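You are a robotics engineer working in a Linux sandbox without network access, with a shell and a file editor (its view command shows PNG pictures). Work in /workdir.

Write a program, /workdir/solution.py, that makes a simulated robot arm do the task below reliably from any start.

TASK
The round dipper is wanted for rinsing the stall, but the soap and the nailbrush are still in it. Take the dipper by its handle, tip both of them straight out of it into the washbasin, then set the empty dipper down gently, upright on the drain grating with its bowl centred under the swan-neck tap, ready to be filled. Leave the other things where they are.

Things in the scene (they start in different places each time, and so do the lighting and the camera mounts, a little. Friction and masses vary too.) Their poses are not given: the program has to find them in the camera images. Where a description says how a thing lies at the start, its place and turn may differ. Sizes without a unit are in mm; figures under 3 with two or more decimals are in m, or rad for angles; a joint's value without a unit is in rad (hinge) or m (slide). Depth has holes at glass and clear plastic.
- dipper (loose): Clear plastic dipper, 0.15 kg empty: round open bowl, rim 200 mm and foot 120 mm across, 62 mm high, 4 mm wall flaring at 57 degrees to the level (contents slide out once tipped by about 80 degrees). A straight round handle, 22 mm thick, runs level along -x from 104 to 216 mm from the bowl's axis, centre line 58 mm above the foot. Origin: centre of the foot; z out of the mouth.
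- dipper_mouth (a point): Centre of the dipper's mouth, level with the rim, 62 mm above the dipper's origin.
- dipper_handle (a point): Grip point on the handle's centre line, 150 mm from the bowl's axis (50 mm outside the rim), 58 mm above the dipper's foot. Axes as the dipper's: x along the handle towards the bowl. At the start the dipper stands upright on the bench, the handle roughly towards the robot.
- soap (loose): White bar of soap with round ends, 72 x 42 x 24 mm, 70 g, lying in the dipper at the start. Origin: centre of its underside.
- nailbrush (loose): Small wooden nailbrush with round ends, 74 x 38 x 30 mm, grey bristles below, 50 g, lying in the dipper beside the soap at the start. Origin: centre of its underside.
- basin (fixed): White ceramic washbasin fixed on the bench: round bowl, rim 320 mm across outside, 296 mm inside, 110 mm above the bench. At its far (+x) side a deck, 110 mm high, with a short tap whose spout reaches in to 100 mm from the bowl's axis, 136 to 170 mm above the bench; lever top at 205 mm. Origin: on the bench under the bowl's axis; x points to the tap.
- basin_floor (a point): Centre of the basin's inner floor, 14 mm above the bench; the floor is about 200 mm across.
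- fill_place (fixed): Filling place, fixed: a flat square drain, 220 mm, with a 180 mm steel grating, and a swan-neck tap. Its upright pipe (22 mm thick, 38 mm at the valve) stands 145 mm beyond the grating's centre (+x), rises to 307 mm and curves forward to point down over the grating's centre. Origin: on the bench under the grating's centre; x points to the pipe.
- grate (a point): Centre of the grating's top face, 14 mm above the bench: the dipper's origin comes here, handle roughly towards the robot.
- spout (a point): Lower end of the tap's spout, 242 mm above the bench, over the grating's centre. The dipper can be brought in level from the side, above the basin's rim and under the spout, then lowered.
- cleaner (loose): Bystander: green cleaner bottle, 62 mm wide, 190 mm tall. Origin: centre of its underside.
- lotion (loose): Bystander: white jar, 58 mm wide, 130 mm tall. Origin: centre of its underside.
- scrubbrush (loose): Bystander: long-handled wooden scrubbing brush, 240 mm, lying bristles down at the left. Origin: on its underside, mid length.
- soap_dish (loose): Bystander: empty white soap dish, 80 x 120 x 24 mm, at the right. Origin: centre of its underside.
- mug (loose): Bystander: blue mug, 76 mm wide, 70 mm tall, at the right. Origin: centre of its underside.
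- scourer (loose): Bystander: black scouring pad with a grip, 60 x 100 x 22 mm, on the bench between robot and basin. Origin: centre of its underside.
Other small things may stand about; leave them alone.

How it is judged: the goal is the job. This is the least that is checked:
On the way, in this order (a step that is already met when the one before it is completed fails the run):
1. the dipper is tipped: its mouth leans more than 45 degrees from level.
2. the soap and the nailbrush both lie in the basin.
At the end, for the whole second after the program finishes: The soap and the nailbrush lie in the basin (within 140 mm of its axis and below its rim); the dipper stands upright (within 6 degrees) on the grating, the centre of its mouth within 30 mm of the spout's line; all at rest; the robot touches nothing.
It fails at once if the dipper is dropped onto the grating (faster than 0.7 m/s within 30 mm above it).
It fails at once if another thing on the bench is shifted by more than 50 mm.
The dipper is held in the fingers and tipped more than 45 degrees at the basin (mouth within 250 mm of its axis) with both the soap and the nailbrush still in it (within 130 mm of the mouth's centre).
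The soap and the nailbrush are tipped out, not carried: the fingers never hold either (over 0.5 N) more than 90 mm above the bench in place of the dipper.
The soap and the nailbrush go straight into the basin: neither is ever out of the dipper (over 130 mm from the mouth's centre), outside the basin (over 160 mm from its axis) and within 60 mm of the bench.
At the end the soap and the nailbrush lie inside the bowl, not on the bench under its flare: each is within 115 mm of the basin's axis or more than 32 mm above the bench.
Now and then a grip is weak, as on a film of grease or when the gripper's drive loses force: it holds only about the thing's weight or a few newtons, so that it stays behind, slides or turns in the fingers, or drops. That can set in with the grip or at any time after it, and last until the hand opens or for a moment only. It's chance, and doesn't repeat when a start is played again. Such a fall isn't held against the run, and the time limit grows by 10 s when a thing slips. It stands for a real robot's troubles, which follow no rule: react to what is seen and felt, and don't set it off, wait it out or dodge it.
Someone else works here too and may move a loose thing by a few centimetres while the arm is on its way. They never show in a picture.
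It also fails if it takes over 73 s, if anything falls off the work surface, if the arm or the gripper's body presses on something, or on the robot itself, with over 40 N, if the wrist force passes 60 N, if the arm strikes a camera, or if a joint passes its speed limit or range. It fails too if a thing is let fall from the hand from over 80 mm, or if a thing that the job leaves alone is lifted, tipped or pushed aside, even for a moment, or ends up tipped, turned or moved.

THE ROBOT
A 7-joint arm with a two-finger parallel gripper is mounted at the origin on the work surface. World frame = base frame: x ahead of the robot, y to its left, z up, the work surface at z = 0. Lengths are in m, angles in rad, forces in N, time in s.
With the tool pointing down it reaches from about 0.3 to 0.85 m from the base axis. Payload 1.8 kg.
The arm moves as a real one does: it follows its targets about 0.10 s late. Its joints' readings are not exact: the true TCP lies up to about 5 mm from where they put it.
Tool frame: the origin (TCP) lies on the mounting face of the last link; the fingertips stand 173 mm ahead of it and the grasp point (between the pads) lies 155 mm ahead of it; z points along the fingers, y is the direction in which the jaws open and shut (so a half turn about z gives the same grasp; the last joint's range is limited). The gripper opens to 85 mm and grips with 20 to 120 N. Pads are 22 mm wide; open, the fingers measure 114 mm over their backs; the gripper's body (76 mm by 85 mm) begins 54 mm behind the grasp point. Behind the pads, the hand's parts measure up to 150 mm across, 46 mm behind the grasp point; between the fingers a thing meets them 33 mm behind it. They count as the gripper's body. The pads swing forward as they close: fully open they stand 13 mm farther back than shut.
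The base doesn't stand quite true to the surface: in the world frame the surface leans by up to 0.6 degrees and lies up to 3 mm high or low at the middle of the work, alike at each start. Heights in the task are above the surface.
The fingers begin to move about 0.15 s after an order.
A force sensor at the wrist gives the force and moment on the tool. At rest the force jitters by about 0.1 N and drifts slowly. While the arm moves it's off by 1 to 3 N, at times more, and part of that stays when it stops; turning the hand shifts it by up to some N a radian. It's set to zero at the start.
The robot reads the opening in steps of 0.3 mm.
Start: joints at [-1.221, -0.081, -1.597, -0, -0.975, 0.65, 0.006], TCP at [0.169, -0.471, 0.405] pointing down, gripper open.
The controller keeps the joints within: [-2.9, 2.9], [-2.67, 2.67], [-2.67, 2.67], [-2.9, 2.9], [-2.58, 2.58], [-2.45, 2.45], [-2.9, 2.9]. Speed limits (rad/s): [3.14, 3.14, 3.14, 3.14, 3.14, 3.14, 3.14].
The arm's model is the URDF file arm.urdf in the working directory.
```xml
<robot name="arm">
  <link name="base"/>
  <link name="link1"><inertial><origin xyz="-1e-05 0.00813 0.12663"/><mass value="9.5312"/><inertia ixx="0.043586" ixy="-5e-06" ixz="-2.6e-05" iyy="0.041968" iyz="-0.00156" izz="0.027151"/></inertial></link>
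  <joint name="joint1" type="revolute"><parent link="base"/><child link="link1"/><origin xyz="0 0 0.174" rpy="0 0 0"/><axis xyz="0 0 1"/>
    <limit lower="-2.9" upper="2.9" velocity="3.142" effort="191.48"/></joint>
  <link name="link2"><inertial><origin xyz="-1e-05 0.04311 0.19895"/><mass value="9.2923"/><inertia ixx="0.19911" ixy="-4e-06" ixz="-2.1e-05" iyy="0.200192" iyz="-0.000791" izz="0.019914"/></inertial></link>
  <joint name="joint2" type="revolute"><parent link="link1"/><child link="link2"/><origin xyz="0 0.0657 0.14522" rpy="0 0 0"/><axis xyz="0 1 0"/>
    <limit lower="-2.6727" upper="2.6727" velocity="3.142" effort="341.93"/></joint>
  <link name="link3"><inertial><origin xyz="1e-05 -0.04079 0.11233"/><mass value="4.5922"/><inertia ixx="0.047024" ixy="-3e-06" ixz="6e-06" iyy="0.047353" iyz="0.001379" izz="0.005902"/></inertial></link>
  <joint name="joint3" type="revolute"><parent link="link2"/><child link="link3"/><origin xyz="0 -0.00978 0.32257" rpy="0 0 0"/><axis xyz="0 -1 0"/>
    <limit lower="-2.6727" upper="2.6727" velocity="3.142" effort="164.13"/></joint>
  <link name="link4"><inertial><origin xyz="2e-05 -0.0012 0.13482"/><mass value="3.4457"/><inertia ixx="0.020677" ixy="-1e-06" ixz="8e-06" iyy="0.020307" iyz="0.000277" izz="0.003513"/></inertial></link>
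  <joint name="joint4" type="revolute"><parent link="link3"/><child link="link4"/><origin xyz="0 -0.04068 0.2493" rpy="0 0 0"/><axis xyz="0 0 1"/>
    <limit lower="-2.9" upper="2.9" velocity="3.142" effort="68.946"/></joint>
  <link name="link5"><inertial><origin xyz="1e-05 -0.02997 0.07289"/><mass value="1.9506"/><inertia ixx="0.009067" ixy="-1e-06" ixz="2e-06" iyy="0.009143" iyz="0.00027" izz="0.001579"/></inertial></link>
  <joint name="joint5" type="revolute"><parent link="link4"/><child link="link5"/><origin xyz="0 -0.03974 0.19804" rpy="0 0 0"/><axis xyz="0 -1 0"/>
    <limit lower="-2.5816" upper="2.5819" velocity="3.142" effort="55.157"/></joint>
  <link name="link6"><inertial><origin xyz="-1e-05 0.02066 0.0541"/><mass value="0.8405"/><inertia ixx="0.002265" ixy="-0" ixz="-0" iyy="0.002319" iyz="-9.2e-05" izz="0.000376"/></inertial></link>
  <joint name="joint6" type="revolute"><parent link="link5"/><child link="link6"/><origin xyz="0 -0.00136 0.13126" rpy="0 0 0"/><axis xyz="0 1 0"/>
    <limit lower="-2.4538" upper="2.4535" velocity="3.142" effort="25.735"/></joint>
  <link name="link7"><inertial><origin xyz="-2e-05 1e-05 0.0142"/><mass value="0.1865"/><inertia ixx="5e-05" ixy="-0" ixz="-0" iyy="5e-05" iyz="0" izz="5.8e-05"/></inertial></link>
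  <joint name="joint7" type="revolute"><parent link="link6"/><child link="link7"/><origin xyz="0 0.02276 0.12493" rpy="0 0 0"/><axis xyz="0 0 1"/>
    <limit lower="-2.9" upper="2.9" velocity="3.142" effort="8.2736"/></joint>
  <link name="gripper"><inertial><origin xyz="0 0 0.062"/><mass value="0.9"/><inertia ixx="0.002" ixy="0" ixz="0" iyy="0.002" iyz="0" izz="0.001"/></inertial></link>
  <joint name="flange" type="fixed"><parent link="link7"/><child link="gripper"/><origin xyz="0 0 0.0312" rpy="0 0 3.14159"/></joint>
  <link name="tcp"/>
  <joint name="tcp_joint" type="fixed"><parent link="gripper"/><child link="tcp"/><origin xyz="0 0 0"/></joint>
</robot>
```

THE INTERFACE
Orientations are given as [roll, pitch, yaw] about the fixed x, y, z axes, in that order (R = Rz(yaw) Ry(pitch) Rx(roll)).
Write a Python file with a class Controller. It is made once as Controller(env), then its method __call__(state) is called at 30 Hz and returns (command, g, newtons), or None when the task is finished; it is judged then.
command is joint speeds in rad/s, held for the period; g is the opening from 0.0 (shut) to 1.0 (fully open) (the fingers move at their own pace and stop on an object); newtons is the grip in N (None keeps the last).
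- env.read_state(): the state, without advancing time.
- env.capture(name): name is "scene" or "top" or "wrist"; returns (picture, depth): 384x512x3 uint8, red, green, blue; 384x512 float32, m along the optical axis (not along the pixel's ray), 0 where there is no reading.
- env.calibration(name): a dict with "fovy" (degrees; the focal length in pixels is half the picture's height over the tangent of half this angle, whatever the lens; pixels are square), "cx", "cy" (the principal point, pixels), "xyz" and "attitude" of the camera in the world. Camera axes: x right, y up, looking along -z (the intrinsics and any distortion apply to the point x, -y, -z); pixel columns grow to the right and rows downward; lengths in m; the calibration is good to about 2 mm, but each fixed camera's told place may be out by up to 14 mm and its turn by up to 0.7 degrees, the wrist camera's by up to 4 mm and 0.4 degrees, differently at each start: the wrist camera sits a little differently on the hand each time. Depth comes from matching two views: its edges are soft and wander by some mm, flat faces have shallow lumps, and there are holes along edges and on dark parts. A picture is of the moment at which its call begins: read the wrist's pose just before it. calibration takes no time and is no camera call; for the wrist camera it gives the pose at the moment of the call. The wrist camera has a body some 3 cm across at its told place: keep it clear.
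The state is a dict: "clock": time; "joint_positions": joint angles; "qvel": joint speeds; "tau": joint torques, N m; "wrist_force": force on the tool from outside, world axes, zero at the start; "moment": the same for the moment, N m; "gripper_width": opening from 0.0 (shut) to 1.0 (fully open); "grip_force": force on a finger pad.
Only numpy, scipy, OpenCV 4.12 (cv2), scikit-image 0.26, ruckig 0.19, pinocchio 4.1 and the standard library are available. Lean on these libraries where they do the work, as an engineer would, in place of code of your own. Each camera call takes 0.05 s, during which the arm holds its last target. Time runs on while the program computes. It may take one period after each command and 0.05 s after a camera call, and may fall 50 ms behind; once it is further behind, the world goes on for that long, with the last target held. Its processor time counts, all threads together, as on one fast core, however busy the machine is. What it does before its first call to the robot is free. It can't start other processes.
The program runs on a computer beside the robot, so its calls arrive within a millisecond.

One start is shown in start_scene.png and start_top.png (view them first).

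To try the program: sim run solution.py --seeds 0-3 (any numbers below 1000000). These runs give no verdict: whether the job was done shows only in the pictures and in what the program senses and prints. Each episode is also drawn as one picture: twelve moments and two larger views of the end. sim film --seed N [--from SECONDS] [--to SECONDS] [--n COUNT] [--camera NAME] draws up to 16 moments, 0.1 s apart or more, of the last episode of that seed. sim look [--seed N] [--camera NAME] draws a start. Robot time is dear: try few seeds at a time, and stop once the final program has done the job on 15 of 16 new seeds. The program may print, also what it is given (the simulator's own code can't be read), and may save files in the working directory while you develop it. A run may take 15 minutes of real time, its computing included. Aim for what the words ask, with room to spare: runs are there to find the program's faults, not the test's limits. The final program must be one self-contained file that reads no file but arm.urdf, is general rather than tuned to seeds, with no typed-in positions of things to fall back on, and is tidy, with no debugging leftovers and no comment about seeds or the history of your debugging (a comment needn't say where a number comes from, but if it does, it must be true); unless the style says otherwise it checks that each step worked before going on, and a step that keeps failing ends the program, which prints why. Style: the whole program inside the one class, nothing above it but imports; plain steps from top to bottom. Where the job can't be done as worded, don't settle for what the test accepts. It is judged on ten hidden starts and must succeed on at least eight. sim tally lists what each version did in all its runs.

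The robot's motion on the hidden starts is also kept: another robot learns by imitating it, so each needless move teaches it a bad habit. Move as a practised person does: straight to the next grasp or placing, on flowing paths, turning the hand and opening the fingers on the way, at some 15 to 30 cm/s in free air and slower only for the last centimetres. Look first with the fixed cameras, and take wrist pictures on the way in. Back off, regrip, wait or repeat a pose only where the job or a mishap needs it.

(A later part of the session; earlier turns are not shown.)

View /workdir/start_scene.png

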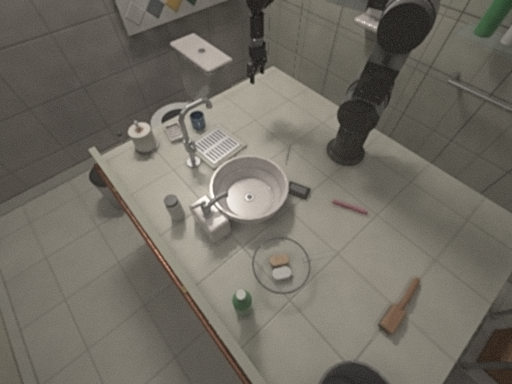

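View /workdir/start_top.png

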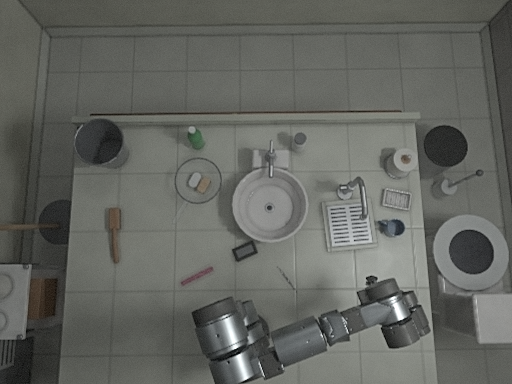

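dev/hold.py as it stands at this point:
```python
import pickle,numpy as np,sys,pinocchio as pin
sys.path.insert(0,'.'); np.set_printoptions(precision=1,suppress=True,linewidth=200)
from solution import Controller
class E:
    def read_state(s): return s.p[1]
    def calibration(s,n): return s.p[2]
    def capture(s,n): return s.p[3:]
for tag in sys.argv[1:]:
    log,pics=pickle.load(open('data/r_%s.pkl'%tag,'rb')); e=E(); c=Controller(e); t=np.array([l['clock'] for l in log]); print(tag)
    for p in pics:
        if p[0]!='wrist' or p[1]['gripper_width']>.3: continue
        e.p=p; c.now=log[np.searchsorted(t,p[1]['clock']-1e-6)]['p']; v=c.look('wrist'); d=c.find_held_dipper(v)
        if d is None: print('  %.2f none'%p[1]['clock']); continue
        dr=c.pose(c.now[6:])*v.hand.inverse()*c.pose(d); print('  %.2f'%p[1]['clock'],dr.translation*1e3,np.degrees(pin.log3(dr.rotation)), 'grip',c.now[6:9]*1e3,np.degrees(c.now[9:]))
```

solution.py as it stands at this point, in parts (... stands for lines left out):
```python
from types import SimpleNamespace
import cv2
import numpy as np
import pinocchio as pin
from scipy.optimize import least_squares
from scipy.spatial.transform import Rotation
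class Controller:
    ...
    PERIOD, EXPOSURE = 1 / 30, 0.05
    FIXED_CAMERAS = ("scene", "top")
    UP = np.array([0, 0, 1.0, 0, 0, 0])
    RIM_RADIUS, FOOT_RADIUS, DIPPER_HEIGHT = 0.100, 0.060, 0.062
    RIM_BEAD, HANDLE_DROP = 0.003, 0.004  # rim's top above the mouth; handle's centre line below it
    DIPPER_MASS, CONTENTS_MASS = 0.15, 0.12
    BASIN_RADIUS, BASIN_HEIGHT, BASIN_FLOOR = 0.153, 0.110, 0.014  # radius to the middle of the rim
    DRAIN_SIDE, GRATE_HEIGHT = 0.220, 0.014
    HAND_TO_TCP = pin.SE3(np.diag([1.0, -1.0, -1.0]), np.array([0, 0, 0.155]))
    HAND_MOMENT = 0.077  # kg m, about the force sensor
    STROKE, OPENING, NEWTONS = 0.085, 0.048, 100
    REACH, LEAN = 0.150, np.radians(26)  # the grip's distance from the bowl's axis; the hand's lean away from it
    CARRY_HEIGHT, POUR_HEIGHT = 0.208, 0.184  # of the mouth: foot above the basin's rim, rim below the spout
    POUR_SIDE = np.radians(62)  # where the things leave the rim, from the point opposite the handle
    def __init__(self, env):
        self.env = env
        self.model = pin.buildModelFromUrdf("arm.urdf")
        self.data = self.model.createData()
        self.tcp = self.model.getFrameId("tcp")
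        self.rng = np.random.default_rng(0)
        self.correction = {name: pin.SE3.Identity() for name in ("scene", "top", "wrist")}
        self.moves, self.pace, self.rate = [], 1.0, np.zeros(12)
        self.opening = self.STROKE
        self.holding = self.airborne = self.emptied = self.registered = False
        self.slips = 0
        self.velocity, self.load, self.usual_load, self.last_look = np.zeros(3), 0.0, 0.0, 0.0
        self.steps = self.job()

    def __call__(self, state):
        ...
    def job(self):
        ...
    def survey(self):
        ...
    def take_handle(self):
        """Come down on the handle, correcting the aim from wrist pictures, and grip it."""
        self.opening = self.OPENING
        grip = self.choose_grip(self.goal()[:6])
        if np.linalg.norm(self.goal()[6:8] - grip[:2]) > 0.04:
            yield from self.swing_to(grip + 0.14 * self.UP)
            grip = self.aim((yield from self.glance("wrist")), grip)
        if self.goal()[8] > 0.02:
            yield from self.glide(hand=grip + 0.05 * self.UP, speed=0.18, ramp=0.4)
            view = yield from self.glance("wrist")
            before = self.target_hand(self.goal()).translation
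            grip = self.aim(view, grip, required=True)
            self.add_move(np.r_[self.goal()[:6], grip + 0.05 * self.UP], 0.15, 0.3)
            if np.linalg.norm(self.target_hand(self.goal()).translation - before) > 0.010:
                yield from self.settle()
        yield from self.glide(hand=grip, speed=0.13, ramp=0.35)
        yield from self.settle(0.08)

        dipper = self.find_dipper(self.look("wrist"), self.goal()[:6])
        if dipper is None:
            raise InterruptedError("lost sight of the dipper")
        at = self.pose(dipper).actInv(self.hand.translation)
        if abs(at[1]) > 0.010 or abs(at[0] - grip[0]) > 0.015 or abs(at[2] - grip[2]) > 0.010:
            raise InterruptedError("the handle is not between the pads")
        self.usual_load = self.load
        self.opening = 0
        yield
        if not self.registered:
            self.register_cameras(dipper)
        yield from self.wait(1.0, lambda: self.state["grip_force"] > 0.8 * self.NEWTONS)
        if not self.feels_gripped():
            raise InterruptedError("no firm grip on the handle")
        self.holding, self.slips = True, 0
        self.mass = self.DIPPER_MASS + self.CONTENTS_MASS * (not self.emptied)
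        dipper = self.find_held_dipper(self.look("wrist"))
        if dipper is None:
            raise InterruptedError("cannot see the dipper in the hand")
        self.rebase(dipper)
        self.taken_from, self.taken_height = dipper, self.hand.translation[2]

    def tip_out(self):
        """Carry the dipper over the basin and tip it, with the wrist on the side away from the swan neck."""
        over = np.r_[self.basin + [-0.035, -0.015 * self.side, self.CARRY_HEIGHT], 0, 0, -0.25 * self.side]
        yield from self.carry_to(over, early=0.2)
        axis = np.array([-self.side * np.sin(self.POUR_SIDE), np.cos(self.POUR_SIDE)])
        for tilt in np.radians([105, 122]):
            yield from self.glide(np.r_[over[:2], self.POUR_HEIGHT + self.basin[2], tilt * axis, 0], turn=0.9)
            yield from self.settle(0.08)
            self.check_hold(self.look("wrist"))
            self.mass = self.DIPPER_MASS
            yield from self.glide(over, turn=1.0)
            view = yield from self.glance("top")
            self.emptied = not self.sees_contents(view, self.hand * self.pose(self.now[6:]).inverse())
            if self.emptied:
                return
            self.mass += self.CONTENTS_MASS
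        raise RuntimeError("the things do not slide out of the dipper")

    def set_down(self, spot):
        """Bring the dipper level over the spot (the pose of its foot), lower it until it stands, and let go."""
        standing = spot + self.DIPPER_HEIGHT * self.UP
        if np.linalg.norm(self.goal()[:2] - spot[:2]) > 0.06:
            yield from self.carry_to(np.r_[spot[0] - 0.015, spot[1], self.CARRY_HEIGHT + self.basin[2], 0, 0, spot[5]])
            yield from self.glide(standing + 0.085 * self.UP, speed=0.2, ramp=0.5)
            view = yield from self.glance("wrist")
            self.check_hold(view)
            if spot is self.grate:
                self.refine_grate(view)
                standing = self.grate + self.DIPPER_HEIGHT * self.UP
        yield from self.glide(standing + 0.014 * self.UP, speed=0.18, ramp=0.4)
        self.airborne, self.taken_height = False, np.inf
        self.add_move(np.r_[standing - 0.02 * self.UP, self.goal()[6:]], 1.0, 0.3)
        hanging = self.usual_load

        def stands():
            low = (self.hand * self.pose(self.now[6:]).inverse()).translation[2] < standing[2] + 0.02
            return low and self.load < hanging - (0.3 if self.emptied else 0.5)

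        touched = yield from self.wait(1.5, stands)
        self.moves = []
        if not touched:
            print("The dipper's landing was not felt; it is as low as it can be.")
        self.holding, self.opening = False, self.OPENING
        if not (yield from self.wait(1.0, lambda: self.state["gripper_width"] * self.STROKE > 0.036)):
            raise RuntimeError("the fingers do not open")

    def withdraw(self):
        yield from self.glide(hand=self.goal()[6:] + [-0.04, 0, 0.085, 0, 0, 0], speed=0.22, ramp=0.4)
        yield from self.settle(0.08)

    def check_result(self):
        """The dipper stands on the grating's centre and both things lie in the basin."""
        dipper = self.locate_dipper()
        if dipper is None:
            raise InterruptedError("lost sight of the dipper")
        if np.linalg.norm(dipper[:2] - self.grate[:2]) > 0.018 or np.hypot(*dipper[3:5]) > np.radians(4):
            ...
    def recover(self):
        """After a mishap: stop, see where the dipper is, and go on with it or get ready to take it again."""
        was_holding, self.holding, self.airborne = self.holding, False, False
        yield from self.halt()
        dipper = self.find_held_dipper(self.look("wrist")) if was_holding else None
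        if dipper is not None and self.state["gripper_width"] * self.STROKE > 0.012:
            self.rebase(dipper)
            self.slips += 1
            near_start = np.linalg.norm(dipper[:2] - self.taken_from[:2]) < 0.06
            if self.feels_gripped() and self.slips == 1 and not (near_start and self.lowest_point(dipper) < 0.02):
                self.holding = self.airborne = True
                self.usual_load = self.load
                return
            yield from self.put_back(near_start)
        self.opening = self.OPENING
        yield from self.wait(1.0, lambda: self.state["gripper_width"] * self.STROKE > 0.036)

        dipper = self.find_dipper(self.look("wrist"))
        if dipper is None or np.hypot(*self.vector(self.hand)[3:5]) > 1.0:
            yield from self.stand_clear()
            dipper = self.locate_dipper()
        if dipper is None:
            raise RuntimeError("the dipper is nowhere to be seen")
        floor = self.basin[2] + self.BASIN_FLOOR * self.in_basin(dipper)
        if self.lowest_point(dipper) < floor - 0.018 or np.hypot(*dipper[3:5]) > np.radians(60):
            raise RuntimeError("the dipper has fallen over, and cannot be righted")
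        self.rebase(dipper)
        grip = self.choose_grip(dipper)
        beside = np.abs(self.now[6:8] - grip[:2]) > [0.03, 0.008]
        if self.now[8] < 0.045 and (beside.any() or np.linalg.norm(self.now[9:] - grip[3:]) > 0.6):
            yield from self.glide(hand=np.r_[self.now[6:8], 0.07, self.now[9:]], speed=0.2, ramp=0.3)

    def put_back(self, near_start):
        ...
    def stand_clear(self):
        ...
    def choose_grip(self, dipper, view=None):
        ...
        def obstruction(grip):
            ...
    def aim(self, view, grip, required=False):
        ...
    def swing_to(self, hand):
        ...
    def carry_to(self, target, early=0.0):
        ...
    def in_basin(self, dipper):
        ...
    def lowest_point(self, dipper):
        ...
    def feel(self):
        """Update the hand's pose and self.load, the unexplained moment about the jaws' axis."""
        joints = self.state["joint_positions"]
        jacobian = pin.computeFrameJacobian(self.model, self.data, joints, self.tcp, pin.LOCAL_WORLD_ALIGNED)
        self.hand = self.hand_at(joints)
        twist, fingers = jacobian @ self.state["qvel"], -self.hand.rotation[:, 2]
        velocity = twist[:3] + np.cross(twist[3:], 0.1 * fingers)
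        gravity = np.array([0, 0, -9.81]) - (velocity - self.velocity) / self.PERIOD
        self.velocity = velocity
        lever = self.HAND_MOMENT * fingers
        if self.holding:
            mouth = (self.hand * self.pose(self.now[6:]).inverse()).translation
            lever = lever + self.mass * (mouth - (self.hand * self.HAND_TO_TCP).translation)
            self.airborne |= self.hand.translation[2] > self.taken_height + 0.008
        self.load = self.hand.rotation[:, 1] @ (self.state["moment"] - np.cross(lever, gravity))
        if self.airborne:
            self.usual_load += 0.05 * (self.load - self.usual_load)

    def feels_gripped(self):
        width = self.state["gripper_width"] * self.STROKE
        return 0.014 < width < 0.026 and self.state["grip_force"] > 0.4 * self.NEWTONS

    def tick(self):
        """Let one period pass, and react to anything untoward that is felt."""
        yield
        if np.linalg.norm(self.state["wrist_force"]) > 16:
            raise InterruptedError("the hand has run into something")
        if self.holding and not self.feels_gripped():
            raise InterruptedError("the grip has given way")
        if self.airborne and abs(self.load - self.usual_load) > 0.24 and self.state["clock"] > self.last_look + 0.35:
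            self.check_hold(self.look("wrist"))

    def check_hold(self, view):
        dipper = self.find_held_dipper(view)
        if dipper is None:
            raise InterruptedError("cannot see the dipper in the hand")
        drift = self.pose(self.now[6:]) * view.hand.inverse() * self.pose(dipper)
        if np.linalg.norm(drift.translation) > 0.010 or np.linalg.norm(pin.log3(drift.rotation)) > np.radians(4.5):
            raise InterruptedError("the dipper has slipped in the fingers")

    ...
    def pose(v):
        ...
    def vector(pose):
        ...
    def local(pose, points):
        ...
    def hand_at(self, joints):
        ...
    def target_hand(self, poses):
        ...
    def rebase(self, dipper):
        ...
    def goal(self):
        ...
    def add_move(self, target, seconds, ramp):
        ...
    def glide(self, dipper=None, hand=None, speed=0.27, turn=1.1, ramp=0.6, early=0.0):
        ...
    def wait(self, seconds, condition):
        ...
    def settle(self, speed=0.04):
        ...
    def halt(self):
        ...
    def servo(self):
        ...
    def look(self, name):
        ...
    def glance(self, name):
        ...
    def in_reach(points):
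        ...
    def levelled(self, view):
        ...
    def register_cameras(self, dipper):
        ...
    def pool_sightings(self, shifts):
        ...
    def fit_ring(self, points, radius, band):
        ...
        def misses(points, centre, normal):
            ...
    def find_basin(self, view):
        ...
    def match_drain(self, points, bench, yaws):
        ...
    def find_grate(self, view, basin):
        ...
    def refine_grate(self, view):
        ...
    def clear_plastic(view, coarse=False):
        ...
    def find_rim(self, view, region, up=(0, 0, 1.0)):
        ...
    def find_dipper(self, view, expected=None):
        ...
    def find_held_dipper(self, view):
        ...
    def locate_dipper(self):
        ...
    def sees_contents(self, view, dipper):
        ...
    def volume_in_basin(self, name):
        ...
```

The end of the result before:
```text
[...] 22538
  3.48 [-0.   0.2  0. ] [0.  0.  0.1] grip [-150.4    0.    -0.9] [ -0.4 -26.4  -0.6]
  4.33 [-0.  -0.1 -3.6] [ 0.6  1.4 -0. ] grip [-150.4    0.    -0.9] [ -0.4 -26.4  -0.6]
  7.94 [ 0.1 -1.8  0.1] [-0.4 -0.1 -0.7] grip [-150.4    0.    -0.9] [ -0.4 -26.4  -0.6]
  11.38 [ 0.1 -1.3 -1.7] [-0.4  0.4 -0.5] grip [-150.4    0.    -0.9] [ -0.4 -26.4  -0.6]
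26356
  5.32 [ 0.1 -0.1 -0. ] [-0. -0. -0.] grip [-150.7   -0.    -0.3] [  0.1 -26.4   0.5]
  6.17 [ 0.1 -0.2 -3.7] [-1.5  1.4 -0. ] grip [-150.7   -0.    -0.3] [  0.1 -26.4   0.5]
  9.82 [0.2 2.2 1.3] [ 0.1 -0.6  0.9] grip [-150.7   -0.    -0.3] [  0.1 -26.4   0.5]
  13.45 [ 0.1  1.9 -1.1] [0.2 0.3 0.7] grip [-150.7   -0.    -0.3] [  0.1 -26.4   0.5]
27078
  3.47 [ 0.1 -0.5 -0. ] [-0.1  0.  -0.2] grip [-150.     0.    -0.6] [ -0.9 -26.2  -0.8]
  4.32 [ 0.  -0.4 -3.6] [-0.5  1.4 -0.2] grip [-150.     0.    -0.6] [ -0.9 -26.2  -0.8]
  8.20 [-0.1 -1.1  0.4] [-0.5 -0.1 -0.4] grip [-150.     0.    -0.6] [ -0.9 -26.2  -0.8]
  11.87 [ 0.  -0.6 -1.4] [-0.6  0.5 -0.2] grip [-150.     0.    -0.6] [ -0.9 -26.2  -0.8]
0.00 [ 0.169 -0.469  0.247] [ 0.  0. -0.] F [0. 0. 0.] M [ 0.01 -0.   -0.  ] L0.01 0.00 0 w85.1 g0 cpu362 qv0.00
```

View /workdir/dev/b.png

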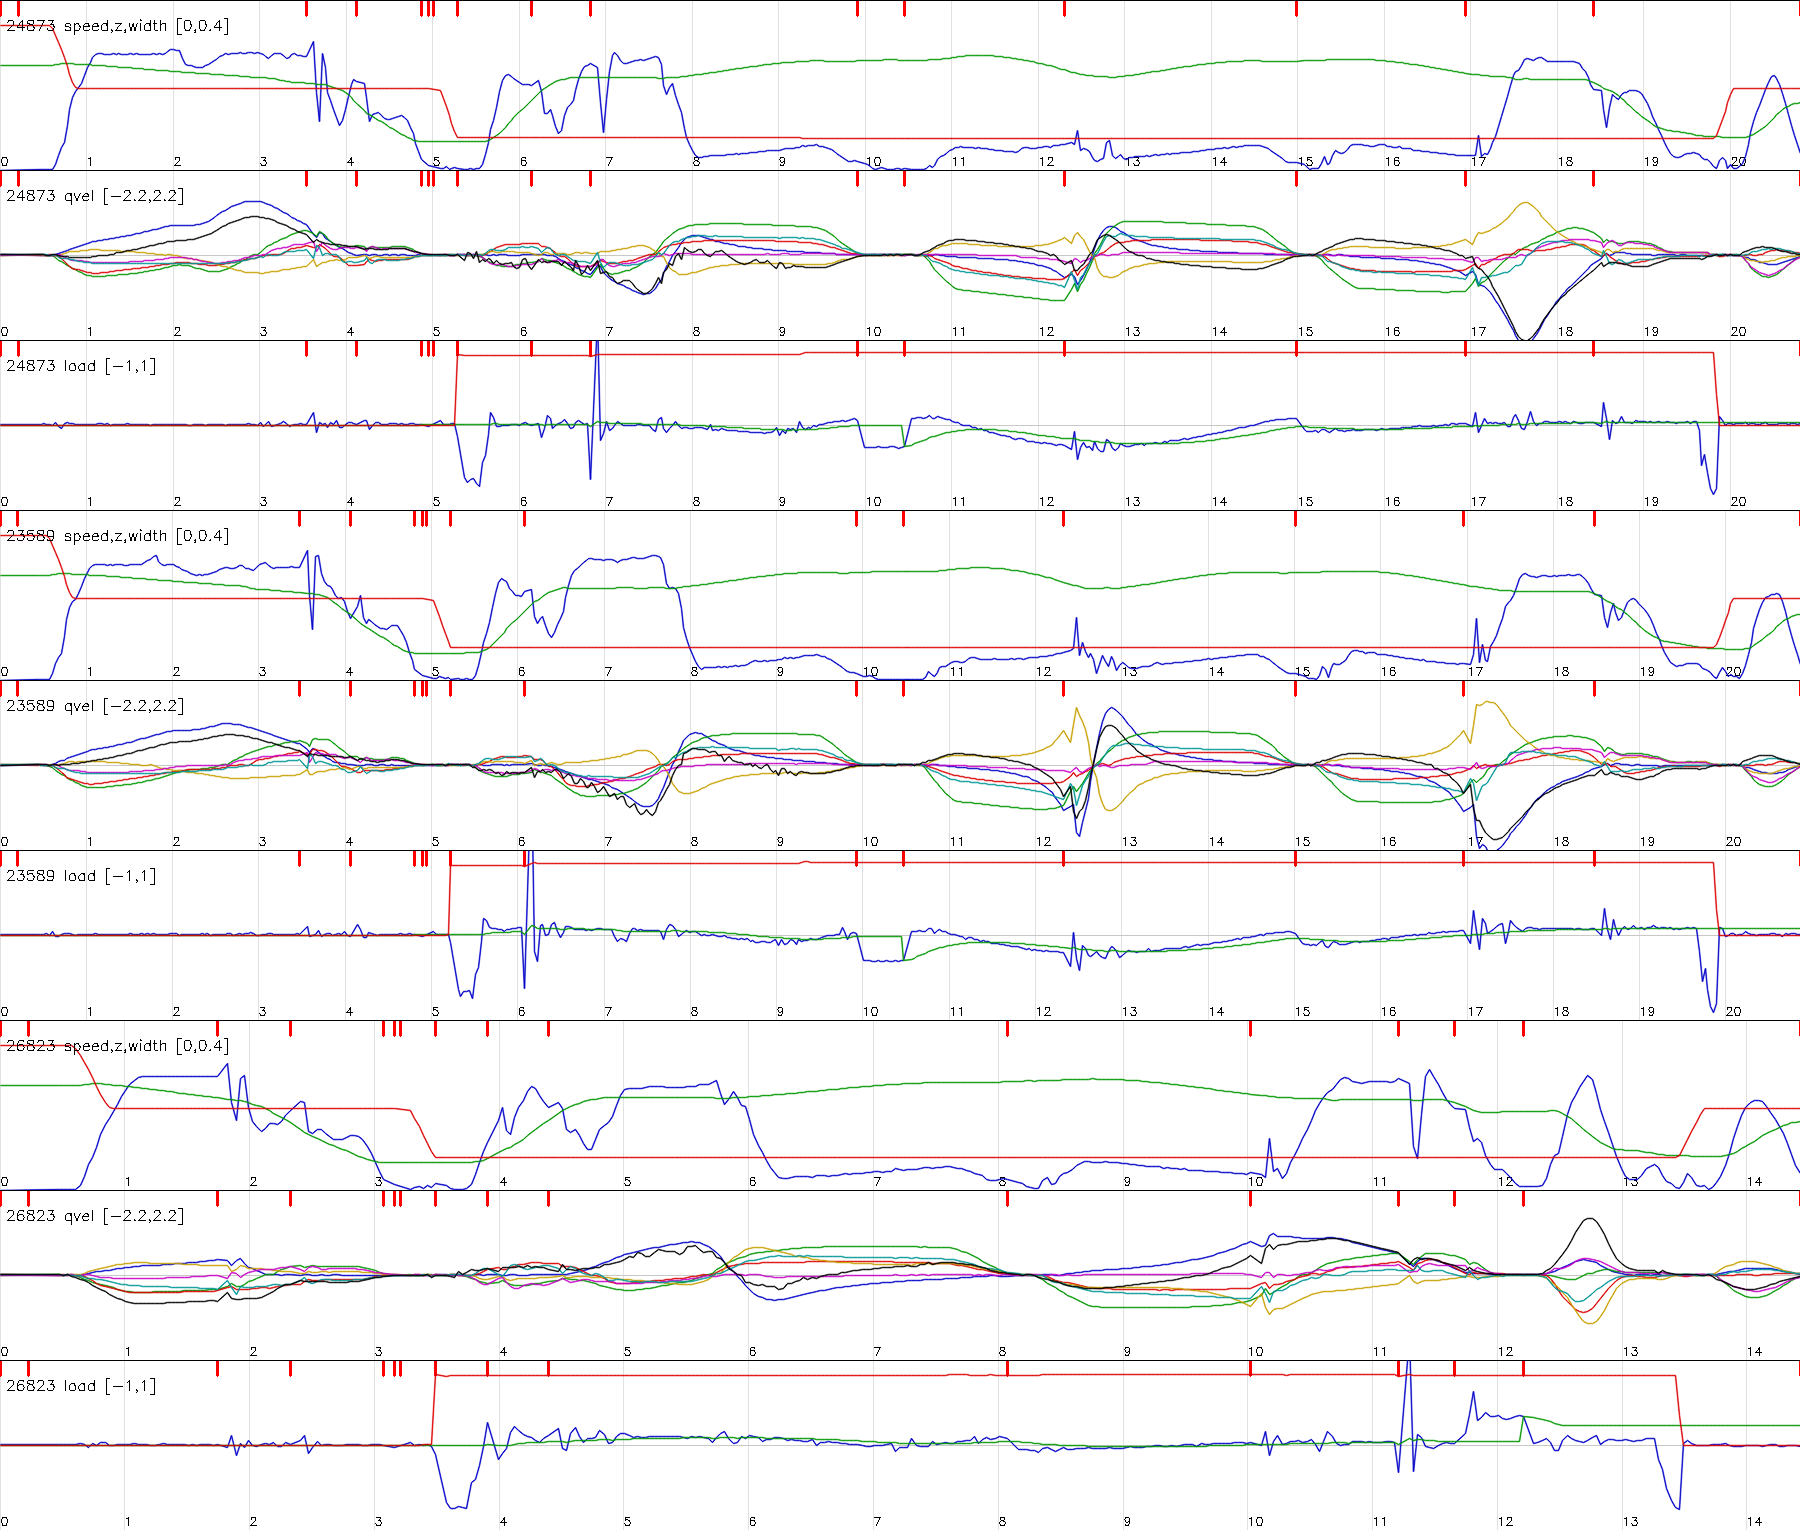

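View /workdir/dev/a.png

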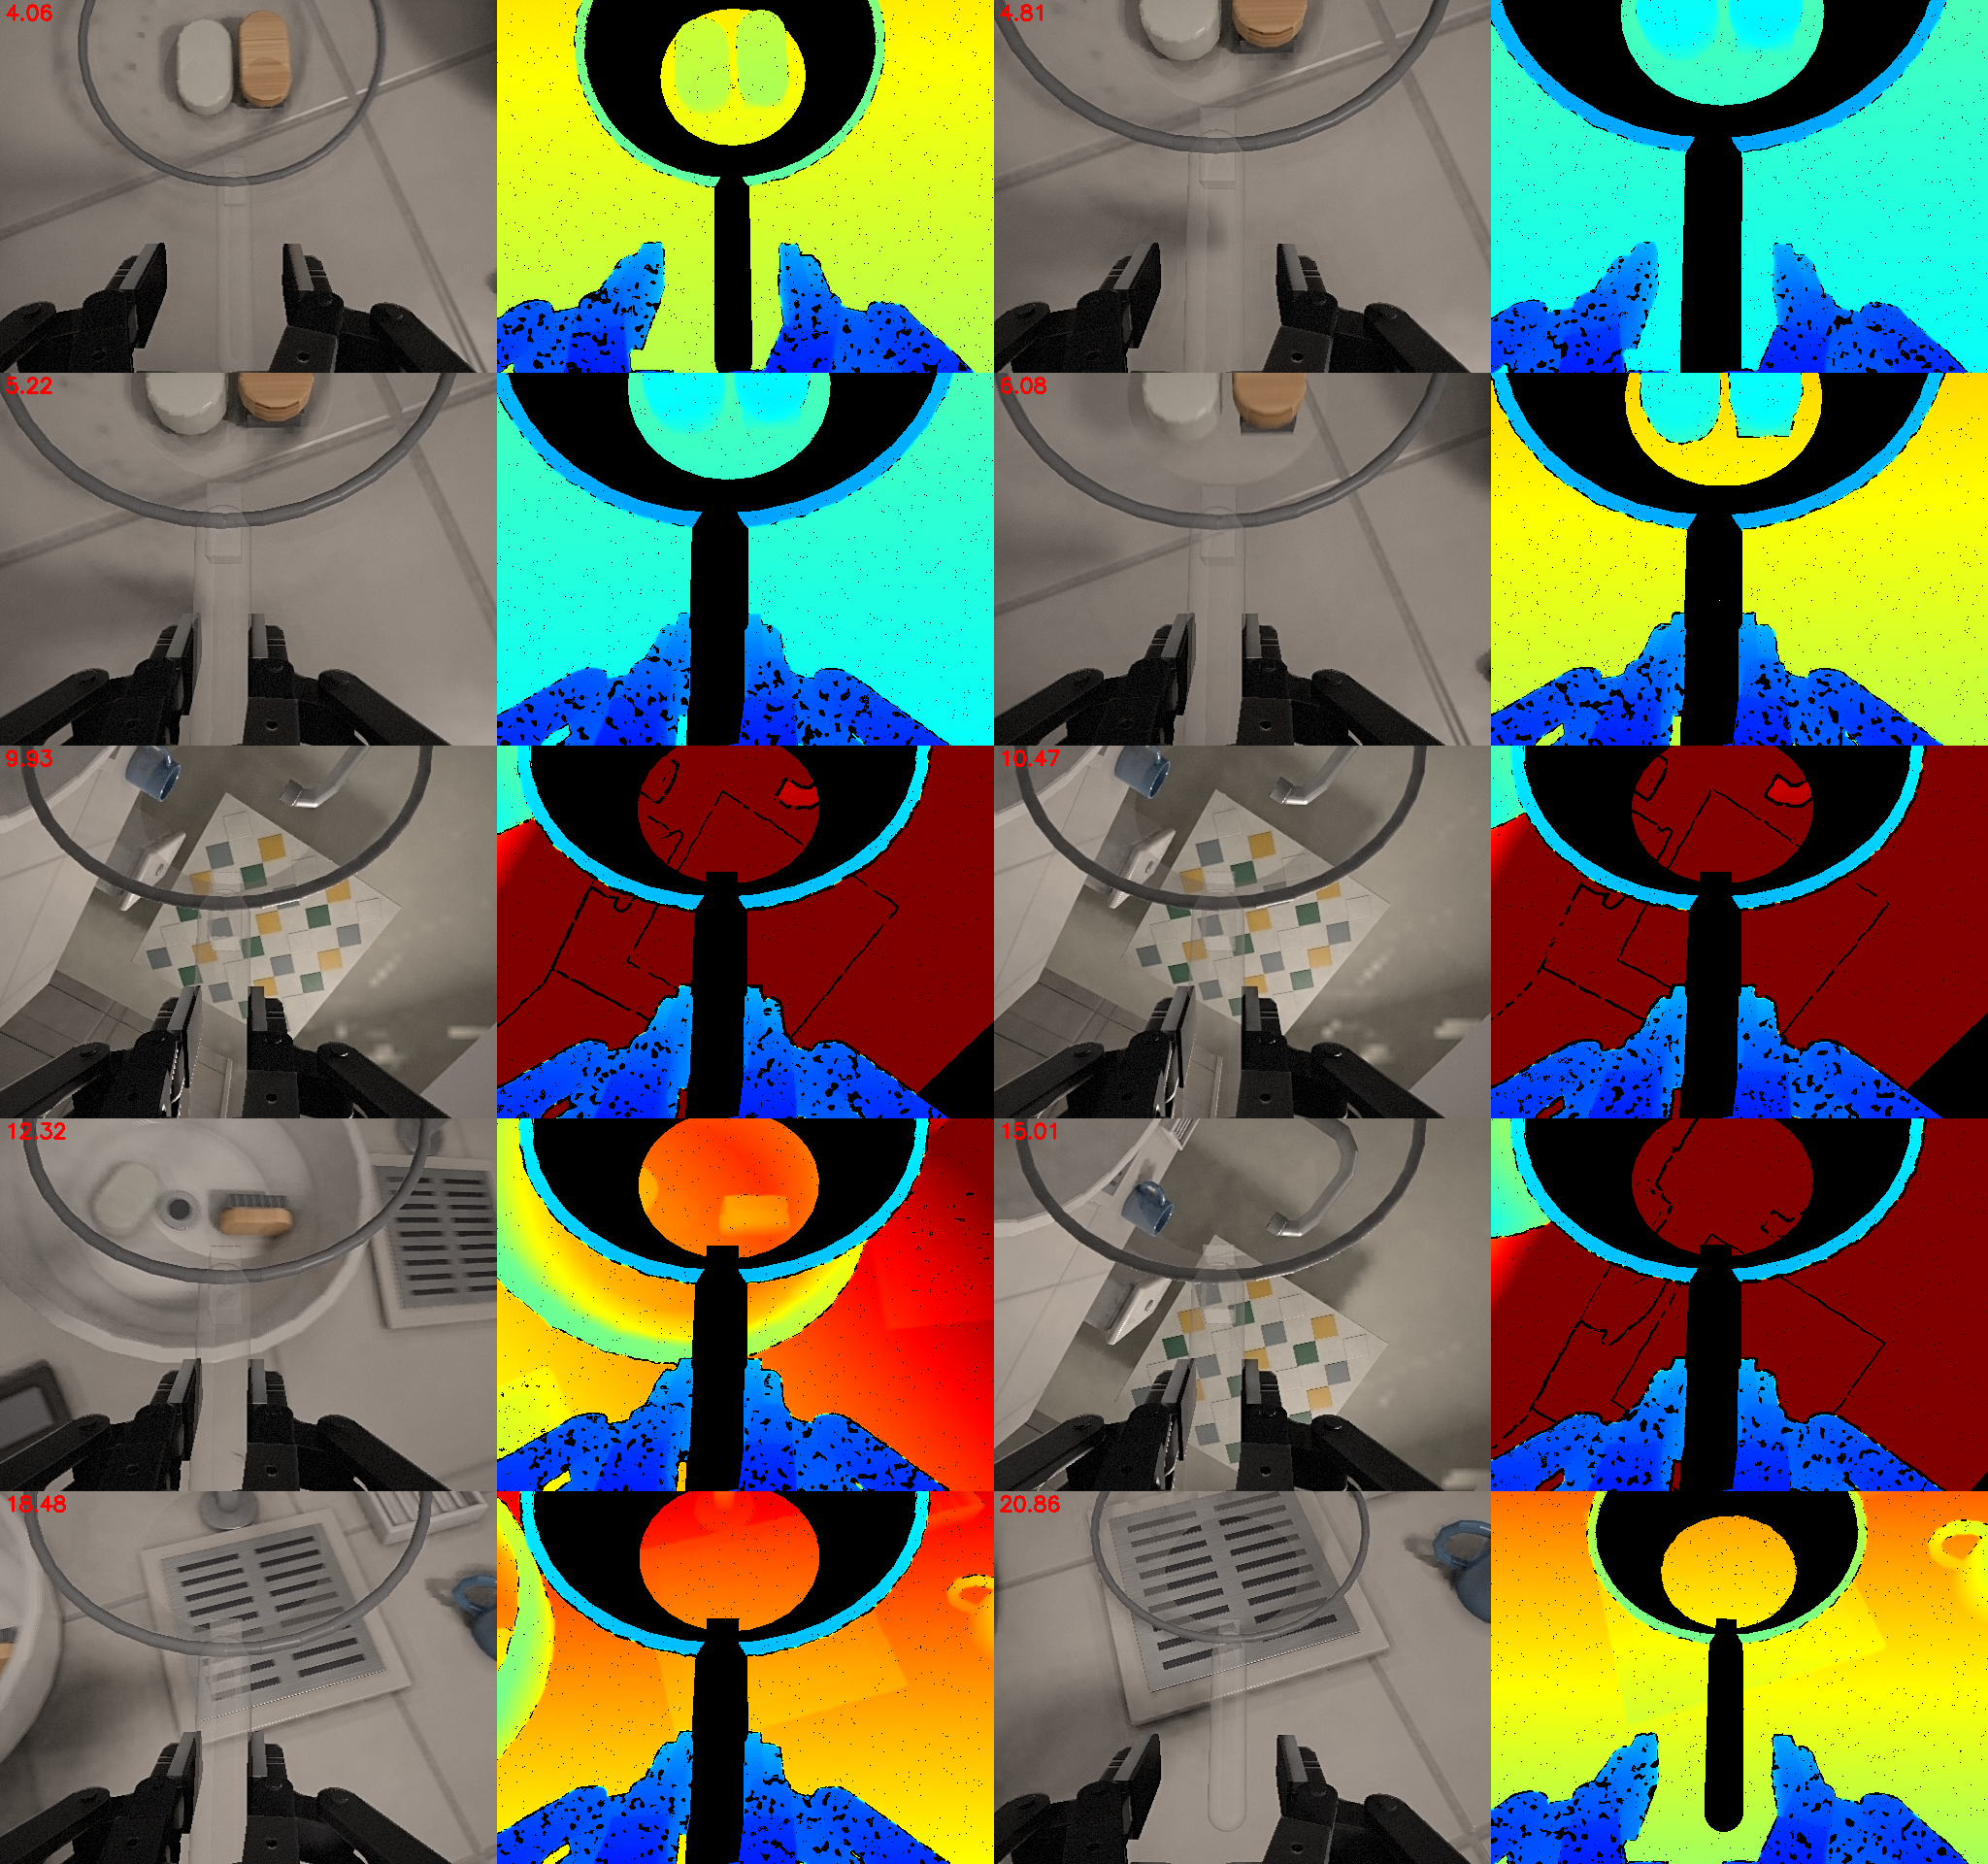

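```bash
cd /workdir; sim film --seed 11 --from 16.8 --to 18 --n 6 --camera scene; cat > dev/self.py <<'E'
import pickle,glob,sys,numpy as np,pinocchio as pin
sys.path.insert(0,'.'); np.set_printoptions(precision=2,suppress=True,linewidth=200)
from solution import Controller
c=Controller(None)
for f in sorted(glob.glob('data/r_*.pkl')):
    log,_=pickle.load(open(f,'rb')); best=(9,); low=9
    for l in log:
        c.hand_at(l['joint_positions']); P=[c.data.oMi[i].translation.copy() for i in range(8)]+[c.data.oMf[c.tcp].translation.copy()]
        A=np.vstack([np.linspace(P[5],P[6],6),np.linspace(P[6],P[8],6)]); B=np.vstack([np.linspace([0,0,0],[0,0,.32],8),np.linspace([0,0,.32],c.data.oMi[2].act(np.array([0,.06,0])),4),np.linspace(c.data.oMi[2].act(np.array([0,.06,0])),c.data.oMi[2].act(np.array([0,.06,.32])),8)])
        d=np.linalg.norm(A[:,None]-B,axis=-1).min(); low=min(low,P[6][2])
        if d<best[0]: best=(round(d,3),round(l['clock'],1),l['joint_positions'],P[5],P[6])
    print(f,*best,'j6 low %.2f'%low)
E
python3 dev/self.py; ls -t pics | head -2
```

```text
picture: /workdir/pics/part_0_11.png
data/r_22538.pkl 0.317 10.4 [-0.15 -0.83 -2.24  0.18 -1.2   0.1  -0.39] [ 0.2  -0.05  0.6 ] [ 0.27 -0.04  0.49] j6 low 0.23
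data/r_22827.pkl 0.286 6.4 [-0.06 -0.95 -2.31  0.02 -1.3  -0.02 -0.04] [ 0.17 -0.03  0.6 ] [ 0.23 -0.04  0.48] j6 low 0.24
data/r_23246.pkl 0.299 5.6 [ 0.02 -0.91 -2.29 -0.02 -1.26  0.05  0.08] [ 0.18 -0.02  0.61] [ 0.25 -0.02  0.49] j6 low 0.23
data/r_23589.pkl 0.219 17.5 [-0.56 -1.2  -2.44  0.18 -1.53 -0.24 -0.31] [ 0.09 -0.09  0.58] [ 0.14 -0.09  0.46] j6 low 0.26
data/r_24422.pkl 0.307 13.5 [-0.36 -0.87 -2.24  0.12 -1.27  0.05 -0.31] [ 0.17 -0.09  0.61] [ 0.24 -0.1   0.49] j6 low 0.27
data/r_24652.pkl 0.25 10.5 [-0.01 -1.13 -2.35  0.04 -1.41  0.06 -0.09] [ 0.13 -0.03  0.61] [ 0.19 -0.02  0.49] j6 low 0.23
data/r_24759.pkl 0.276 10.6 [-0.3  -0.99 -2.3   0.24 -1.34  0.1  -0.52] [ 0.15 -0.07  0.6 ] [ 0.22 -0.06  0.49] j6 low 0.24
data/r_24873.pkl 0.234 17.6 [-0.04 -1.18 -2.43 -0.13 -1.48 -0.19  0.21] [ 0.12 -0.03  0.59] [ 0.17 -0.05  0.47] j6 low 0.27
data/r_25967.pkl 0.309 6.1 [ 0.22 -0.87 -2.25 -0.04 -1.26  0.07  0.22] [0.19 0.02 0.62] [0.26 0.03 0.5 ] j6 low 0.23
data/r_26329.pkl 0.31 8.9 [ 0.18 -0.85 -2.25 -0.2  -1.28  0.04  0.38] [0.2  0.01 0.62] [ 0.26 -0.    0.5 ] j6 low 0.27
data/r_26356.pkl 0.301 12.3 [-0.07 -0.89 -2.26 -0.09 -1.29  0.02  0.18] [ 0.18 -0.04  0.61] [ 0.24 -0.05  0.5 ] j6 low 0.27
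data/r_26754.pkl 0.306 3.0 [ 0.17 -0.89 -2.25  0.03 -1.23  0.16  0.27] [0.19 0.01 0.61] [0.26 0.02 0.5 ] j6 low 0.26
data/r_26823.pkl 0.317 5.6 [-0.29 -0.82 -2.23  0.21 -1.23  0.1  -0.48] [ 0.19 -0.08  0.6 ] [ 0.26 -0.08  0.49] j6 low 0.23
data/r_27078.pkl 0.296 10.6 [ 0.07 -0.91 -2.27  0.09 -1.29  0.04 -0.16] [ 0.19 -0.01  0.61] [0.25 0.   0.49] j6 low 0.23
part_0_11.png
film_22_14.png
```

View /workdir/pics/part_0_11.png

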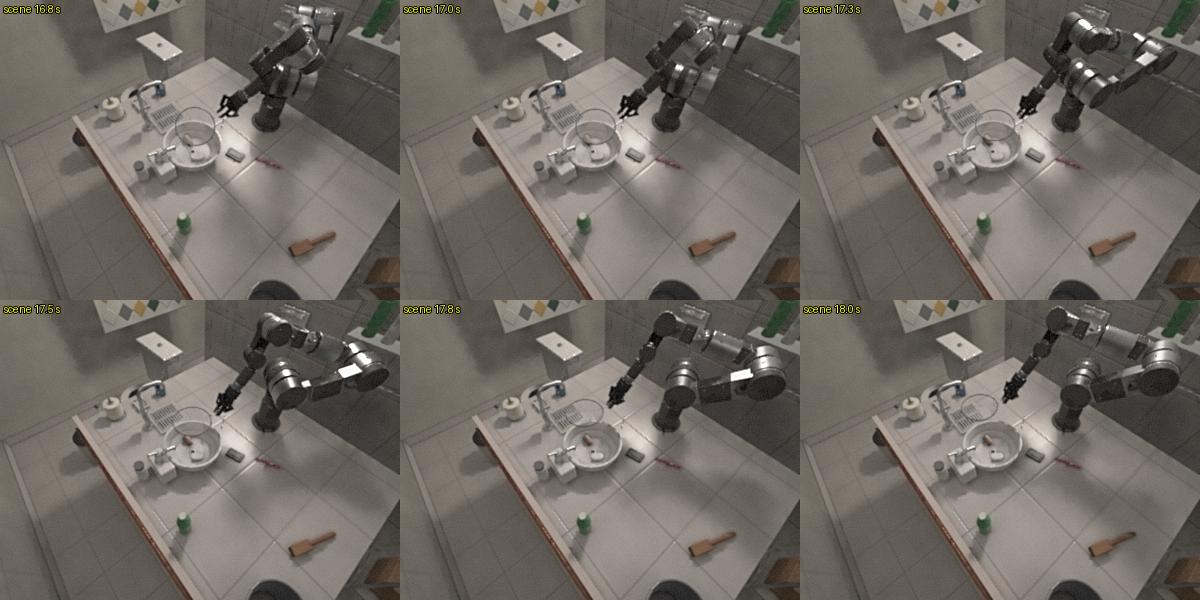

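```bash
cd /workdir; cat > dev/wall.py <<'E'
import pickle,glob,sys,numpy as np
from scipy.spatial import cKDTree
sys.path.insert(0,'.'); np.set_printoptions(precision=2,suppress=True,linewidth=200)
from solution import Controller
class E:
    def read_state(s): return s.p[1]
    def calibration(s,n): return s.p[2]
    def capture(s,n): return s.p[3:]
for tag in ('23589','24873','24652','26329','27078'):
    log,pics=pickle.load(open('data/r_%s.pkl'%tag,'rb')); e=E(); c=Controller(e); e.p=pics[0]; v=c.look('scene'); P=v.points[v.valid]
    B=P[(P[:,0]<-.25)&(P[:,2]>.2)&(abs(P[:,1])<.6)]; print(tag,'behind x pct',np.percentile(B[:,0],[10,50,90,99]),'z',B[:,2].max(),end=' ')
    F=P[(P[:,0]>.4)&(P[:,2]>.03)]; T=cKDTree(F); el=[];dm=[]
    for l in log:
        c.hand_at(l['joint_positions']); el.append(c.data.oMi[3].translation.copy()); A=np.array([c.data.oMi[i].translation for i in (5,6,7)]+[c.data.oMf[c.tcp].translation]); dm.append(T.query(A)[0])
    el=np.array(el); print('elbow',el[el[:,0].argmin()],'wrist to things',np.min(dm,0))
E
python3 dev/wall.py
python3 - <<'E'
s=open('solution.py').read()
def rep(a,b):
    global s
    assert s.count(a)==1,a
    s=s.replace(a,b)
a=s.index("    def tip_out"); b=s.index("    def withdraw")
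s=s[:a]+'''    def tip_out(self):
        """Carry the dipper over the basin and tip it, with the wrist on the side away from the swan neck."""
        over = np.r_[self.basin + [-0.035, -0.015 * self.side, self.CARRY_HEIGHT], 0, 0, -0.25 * self.side]
        if not (self.airborne and np.linalg.norm(self.now[:2] - over[:2]) < 0.06):
            yield from self.carry_to(over, early=0.2)
        axis = np.array([-self.side * np.sin(self.POUR_SIDE), np.cos(self.POUR_SIDE)])
        for tilt in np.radians([105, 122]):
            if not self.tipped:
                yield from self.glide(np.r_[over[:2], self.POUR_HEIGHT + self.basin[2], tilt * axis, 0], turn=0.9)
                yield from self.settle(0.08)
                self.check_hold(self.look("wrist"))
                self.tipped = True
            yield from self.glide(over, turn=1.0)
            view = yield from self.glance("top")
            self.tipped = self.emptied = not self.sees_contents(view, self.held_pose())
            if self.emptied:
                return
        raise RuntimeError("the things do not slide out of the dipper")

    def set_down(self, spot):
        """Bring the dipper level over the spot (the pose of its foot), lower it until it stands, and let go."""
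        standing = spot + self.DIPPER_HEIGHT * self.UP
        if np.linalg.norm(self.goal()[:2] - spot[:2]) > 0.06:
            yield from self.carry_to(np.r_[spot[0] - 0.015, spot[1], self.CARRY_HEIGHT + self.basin[2], 0, 0, spot[5]])
        if self.goal()[2] > standing[2] + 0.085:
            yield from self.glide(standing + 0.085 * self.UP, speed=0.2, turn=0.5, ramp=0.5)
            view = yield from self.glance("wrist")
            if spot is self.grate:
                self.refine_grate(view)
                standing = self.grate + self.DIPPER_HEIGHT * self.UP
            self.check_hold(view)
        yield from self.glide(standing + 0.014 * self.UP, speed=0.18, turn=0.4, ramp=0.4)
        yield from self.wait(0.6, lambda: self.held_pose().translation[2] < standing[2] + 0.035)
        self.airborne, self.taken_height = False, np.inf
        self.add_move(np.r_[standing - 0.02 * self.UP, self.goal()[6:]], 0.9, 0.3)

        def stands():
            low = self.held_pose().translation[2] < standing[2] + 0.015
            return low and self.load < self.usual_load - 2.0 * self.mass()

        if not (yield from self.wait(1.6, stands)):
            self.check_hold(self.look("wrist"))
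        self.moves = []
        yield from self.let_go()

    def let_go(self):
        self.holding, self.airborne, self.opening = False, False, self.OPENING
        if not (yield from self.wait(1.0, lambda: self.state["gripper_width"] * self.STROKE > 0.036)):
            raise RuntimeError("the fingers do not open")

'''+s[b:]
a=s.index("        was_holding, self.holding"); b=s.index("        dipper = self.find_dipper(self.look(\"wrist\"))\n        if dipper is None or np.hypot")
s=s[:a]+'''        yield from self.halt()
        dipper = self.find_held_dipper(self.look("wrist")) if self.holding else None
        if dipper is not None and self.feels_gripped():
            self.rebase(dipper)
            self.slips += 1
            self.usual_load = self.load
            near_start = np.linalg.norm(dipper[:2] - self.taken_from[:2]) < 0.06
            barely_lifted = near_start and self.lowest_point(dipper) < self.lowest_point(self.taken_from) + 0.03
            if self.slips == 1 and not barely_lifted:
                return
            yield from self.put_back(near_start)
        yield from self.let_go()

'''+s[b:]
rep("""        self.mass = self.DIPPER_MASS + self.CONTENTS_MASS * (not self.emptied)
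""","")
rep("""            mouth = (self.hand * self.pose(self.now[6:]).inverse()).translation
            lever = lever + self.mass * (mouth - (self.hand * self.HAND_TO_TCP).translation)
""","""            lever = lever + self.mass() * (self.held_pose().translation - (self.hand * self.HAND_TO_TCP).translation)
""")
rep("""    def feels_gripped(self):""","""    def mass(self):
        return self.DIPPER_MASS + (0 if self.tipped else self.CONTENTS_MASS)

    def held_pose(self):
        return self.hand * self.pose(self.now[6:]).inverse()

    def feels_gripped(self):""")
rep("self.holding = self.airborne = self.emptied = self.registered = False","self.holding = self.airborne = self.tipped = self.emptied = self.registered = False")
a=s.index("        if self.airborne and abs(self.load"); b=s.index("    def check_hold")
s=s[:a]+'''        if self.airborne and abs(self.load - self.usual_load) > 0.26:
            self.look_due = min(self.look_due, self.state["clock"] + 0.12)  # a jolt: see what comes of it
        if self.state["clock"] > self.look_due:
            self.look_due = np.inf
            if self.holding:
                self.check_hold((yield from self.glance("wrist")))

'''+s[b:]
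open('solution.py','w').write(s)
E
python3 - <<'E'
import pickle,glob,numpy as np
np.set_printoptions(precision=2,suppress=True,linewidth=200)
for f in sorted(glob.glob('/workdir/data/r_*.pkl')):
    log,pics=pickle.load(open(f,'rb'))
    if 'load' not in log[0]: continue
    pt=np.array([p[1]['clock'] for p in pics]); out=[]
    for l in log:
        d=l['load']-l['usual']
        if l['air'] and abs(d)>.2: out.append('%.2f:%+.2f(%.2f)'%(l['clock'],d,l['clock']-pt[pt<l['clock']].max()))
    print(f[-9:],' '.join(out[:14]))
E
```

```text
23589 behind x pct [-0.62 -0.61 -0.51 -0.5 ] z 0.6030514 elbow [-0.31  0.02  0.43] wrist to things [0.31 0.21 0.2  0.18]
24873 behind x pct [-0.62 -0.61 -0.51 -0.5 ] z 0.58510697 elbow [-0.3   0.01  0.44] wrist to things [0.28 0.21 0.18 0.17]
24652 behind x pct [-0.61 -0.61 -0.51 -0.5 ] z 0.57691276 elbow [-0.3   0.02  0.46] wrist to things [0.3  0.19 0.2  0.19]
26329 behind x pct [-0.61 -0.6  -0.5  -0.49] z 0.57956946 elbow [-0.25 -0.    0.53] wrist to things [0.28 0.22 0.19 0.17]
27078 behind x pct [-0.61 -0.61 -0.51 -0.5 ] z 0.5644081 elbow [-0.26  0.01  0.52] wrist to things [0.29 0.18 0.19 0.17]
22538.pkl 
23246.pkl 9.68:+0.34(0.12) 9.72:-0.38(0.15) 9.78:+0.25(0.22)
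23589.pkl 6.08:-0.64(0.85) 6.16:+1.91(0.08) 6.19:-0.29(0.12) 6.22:-0.39(0.15) 10.56:+0.33(0.08) 10.59:+0.32(0.12) 10.62:+0.30(0.15) 10.66:+0.29(0.18) 10.69:+0.27(0.22) 10.72:+0.26(0.25) 10.76:+0.27(0.28) 10.79:+0.26(0.32) 10.86:+0.21(0.38) 10.89:+0.21(0.42)
24422.pkl 12.89:+0.47(0.12) 12.93:-0.31(0.15) 12.99:+0.29(0.22)
24652.pkl 
24759.pkl 4.17:+0.22(0.45)
24873.pkl 6.83:-0.62(0.68) 6.91:+1.24(0.08) 6.94:-0.21(0.12) 10.54:+0.31(0.08) 10.57:+0.30(0.12) 10.61:+0.30(0.15) 10.64:+0.28(0.18) 10.68:+0.26(0.22) 10.71:+0.25(0.25) 10.74:+0.27(0.28) 10.78:+0.22(0.32) 10.81:+0.20(0.35) 10.84:+0.22(0.38) 12.46:-0.23(0.15)
25967.pkl 10.06:+0.27(0.12) 10.09:-0.35(0.15) 10.16:+0.24(0.22)
26329.pkl 6.22:+0.25(0.42) 6.44:+0.21(0.22) 13.32:+0.27(0.12)
26356.pkl 
26823.pkl 3.91:+0.26(0.42) 4.12:+0.21(0.22) 11.21:-0.34(1.18) 11.29:+1.21(0.08) 11.32:-0.37(0.12) 12.29:-0.30(0.08) 12.32:-0.28(0.12) 12.36:-0.25(0.15) 12.39:-0.21(0.18) 12.43:-0.25(0.22) 12.46:-0.32(0.25) 12.49:-0.30(0.28)
27078.pkl
```

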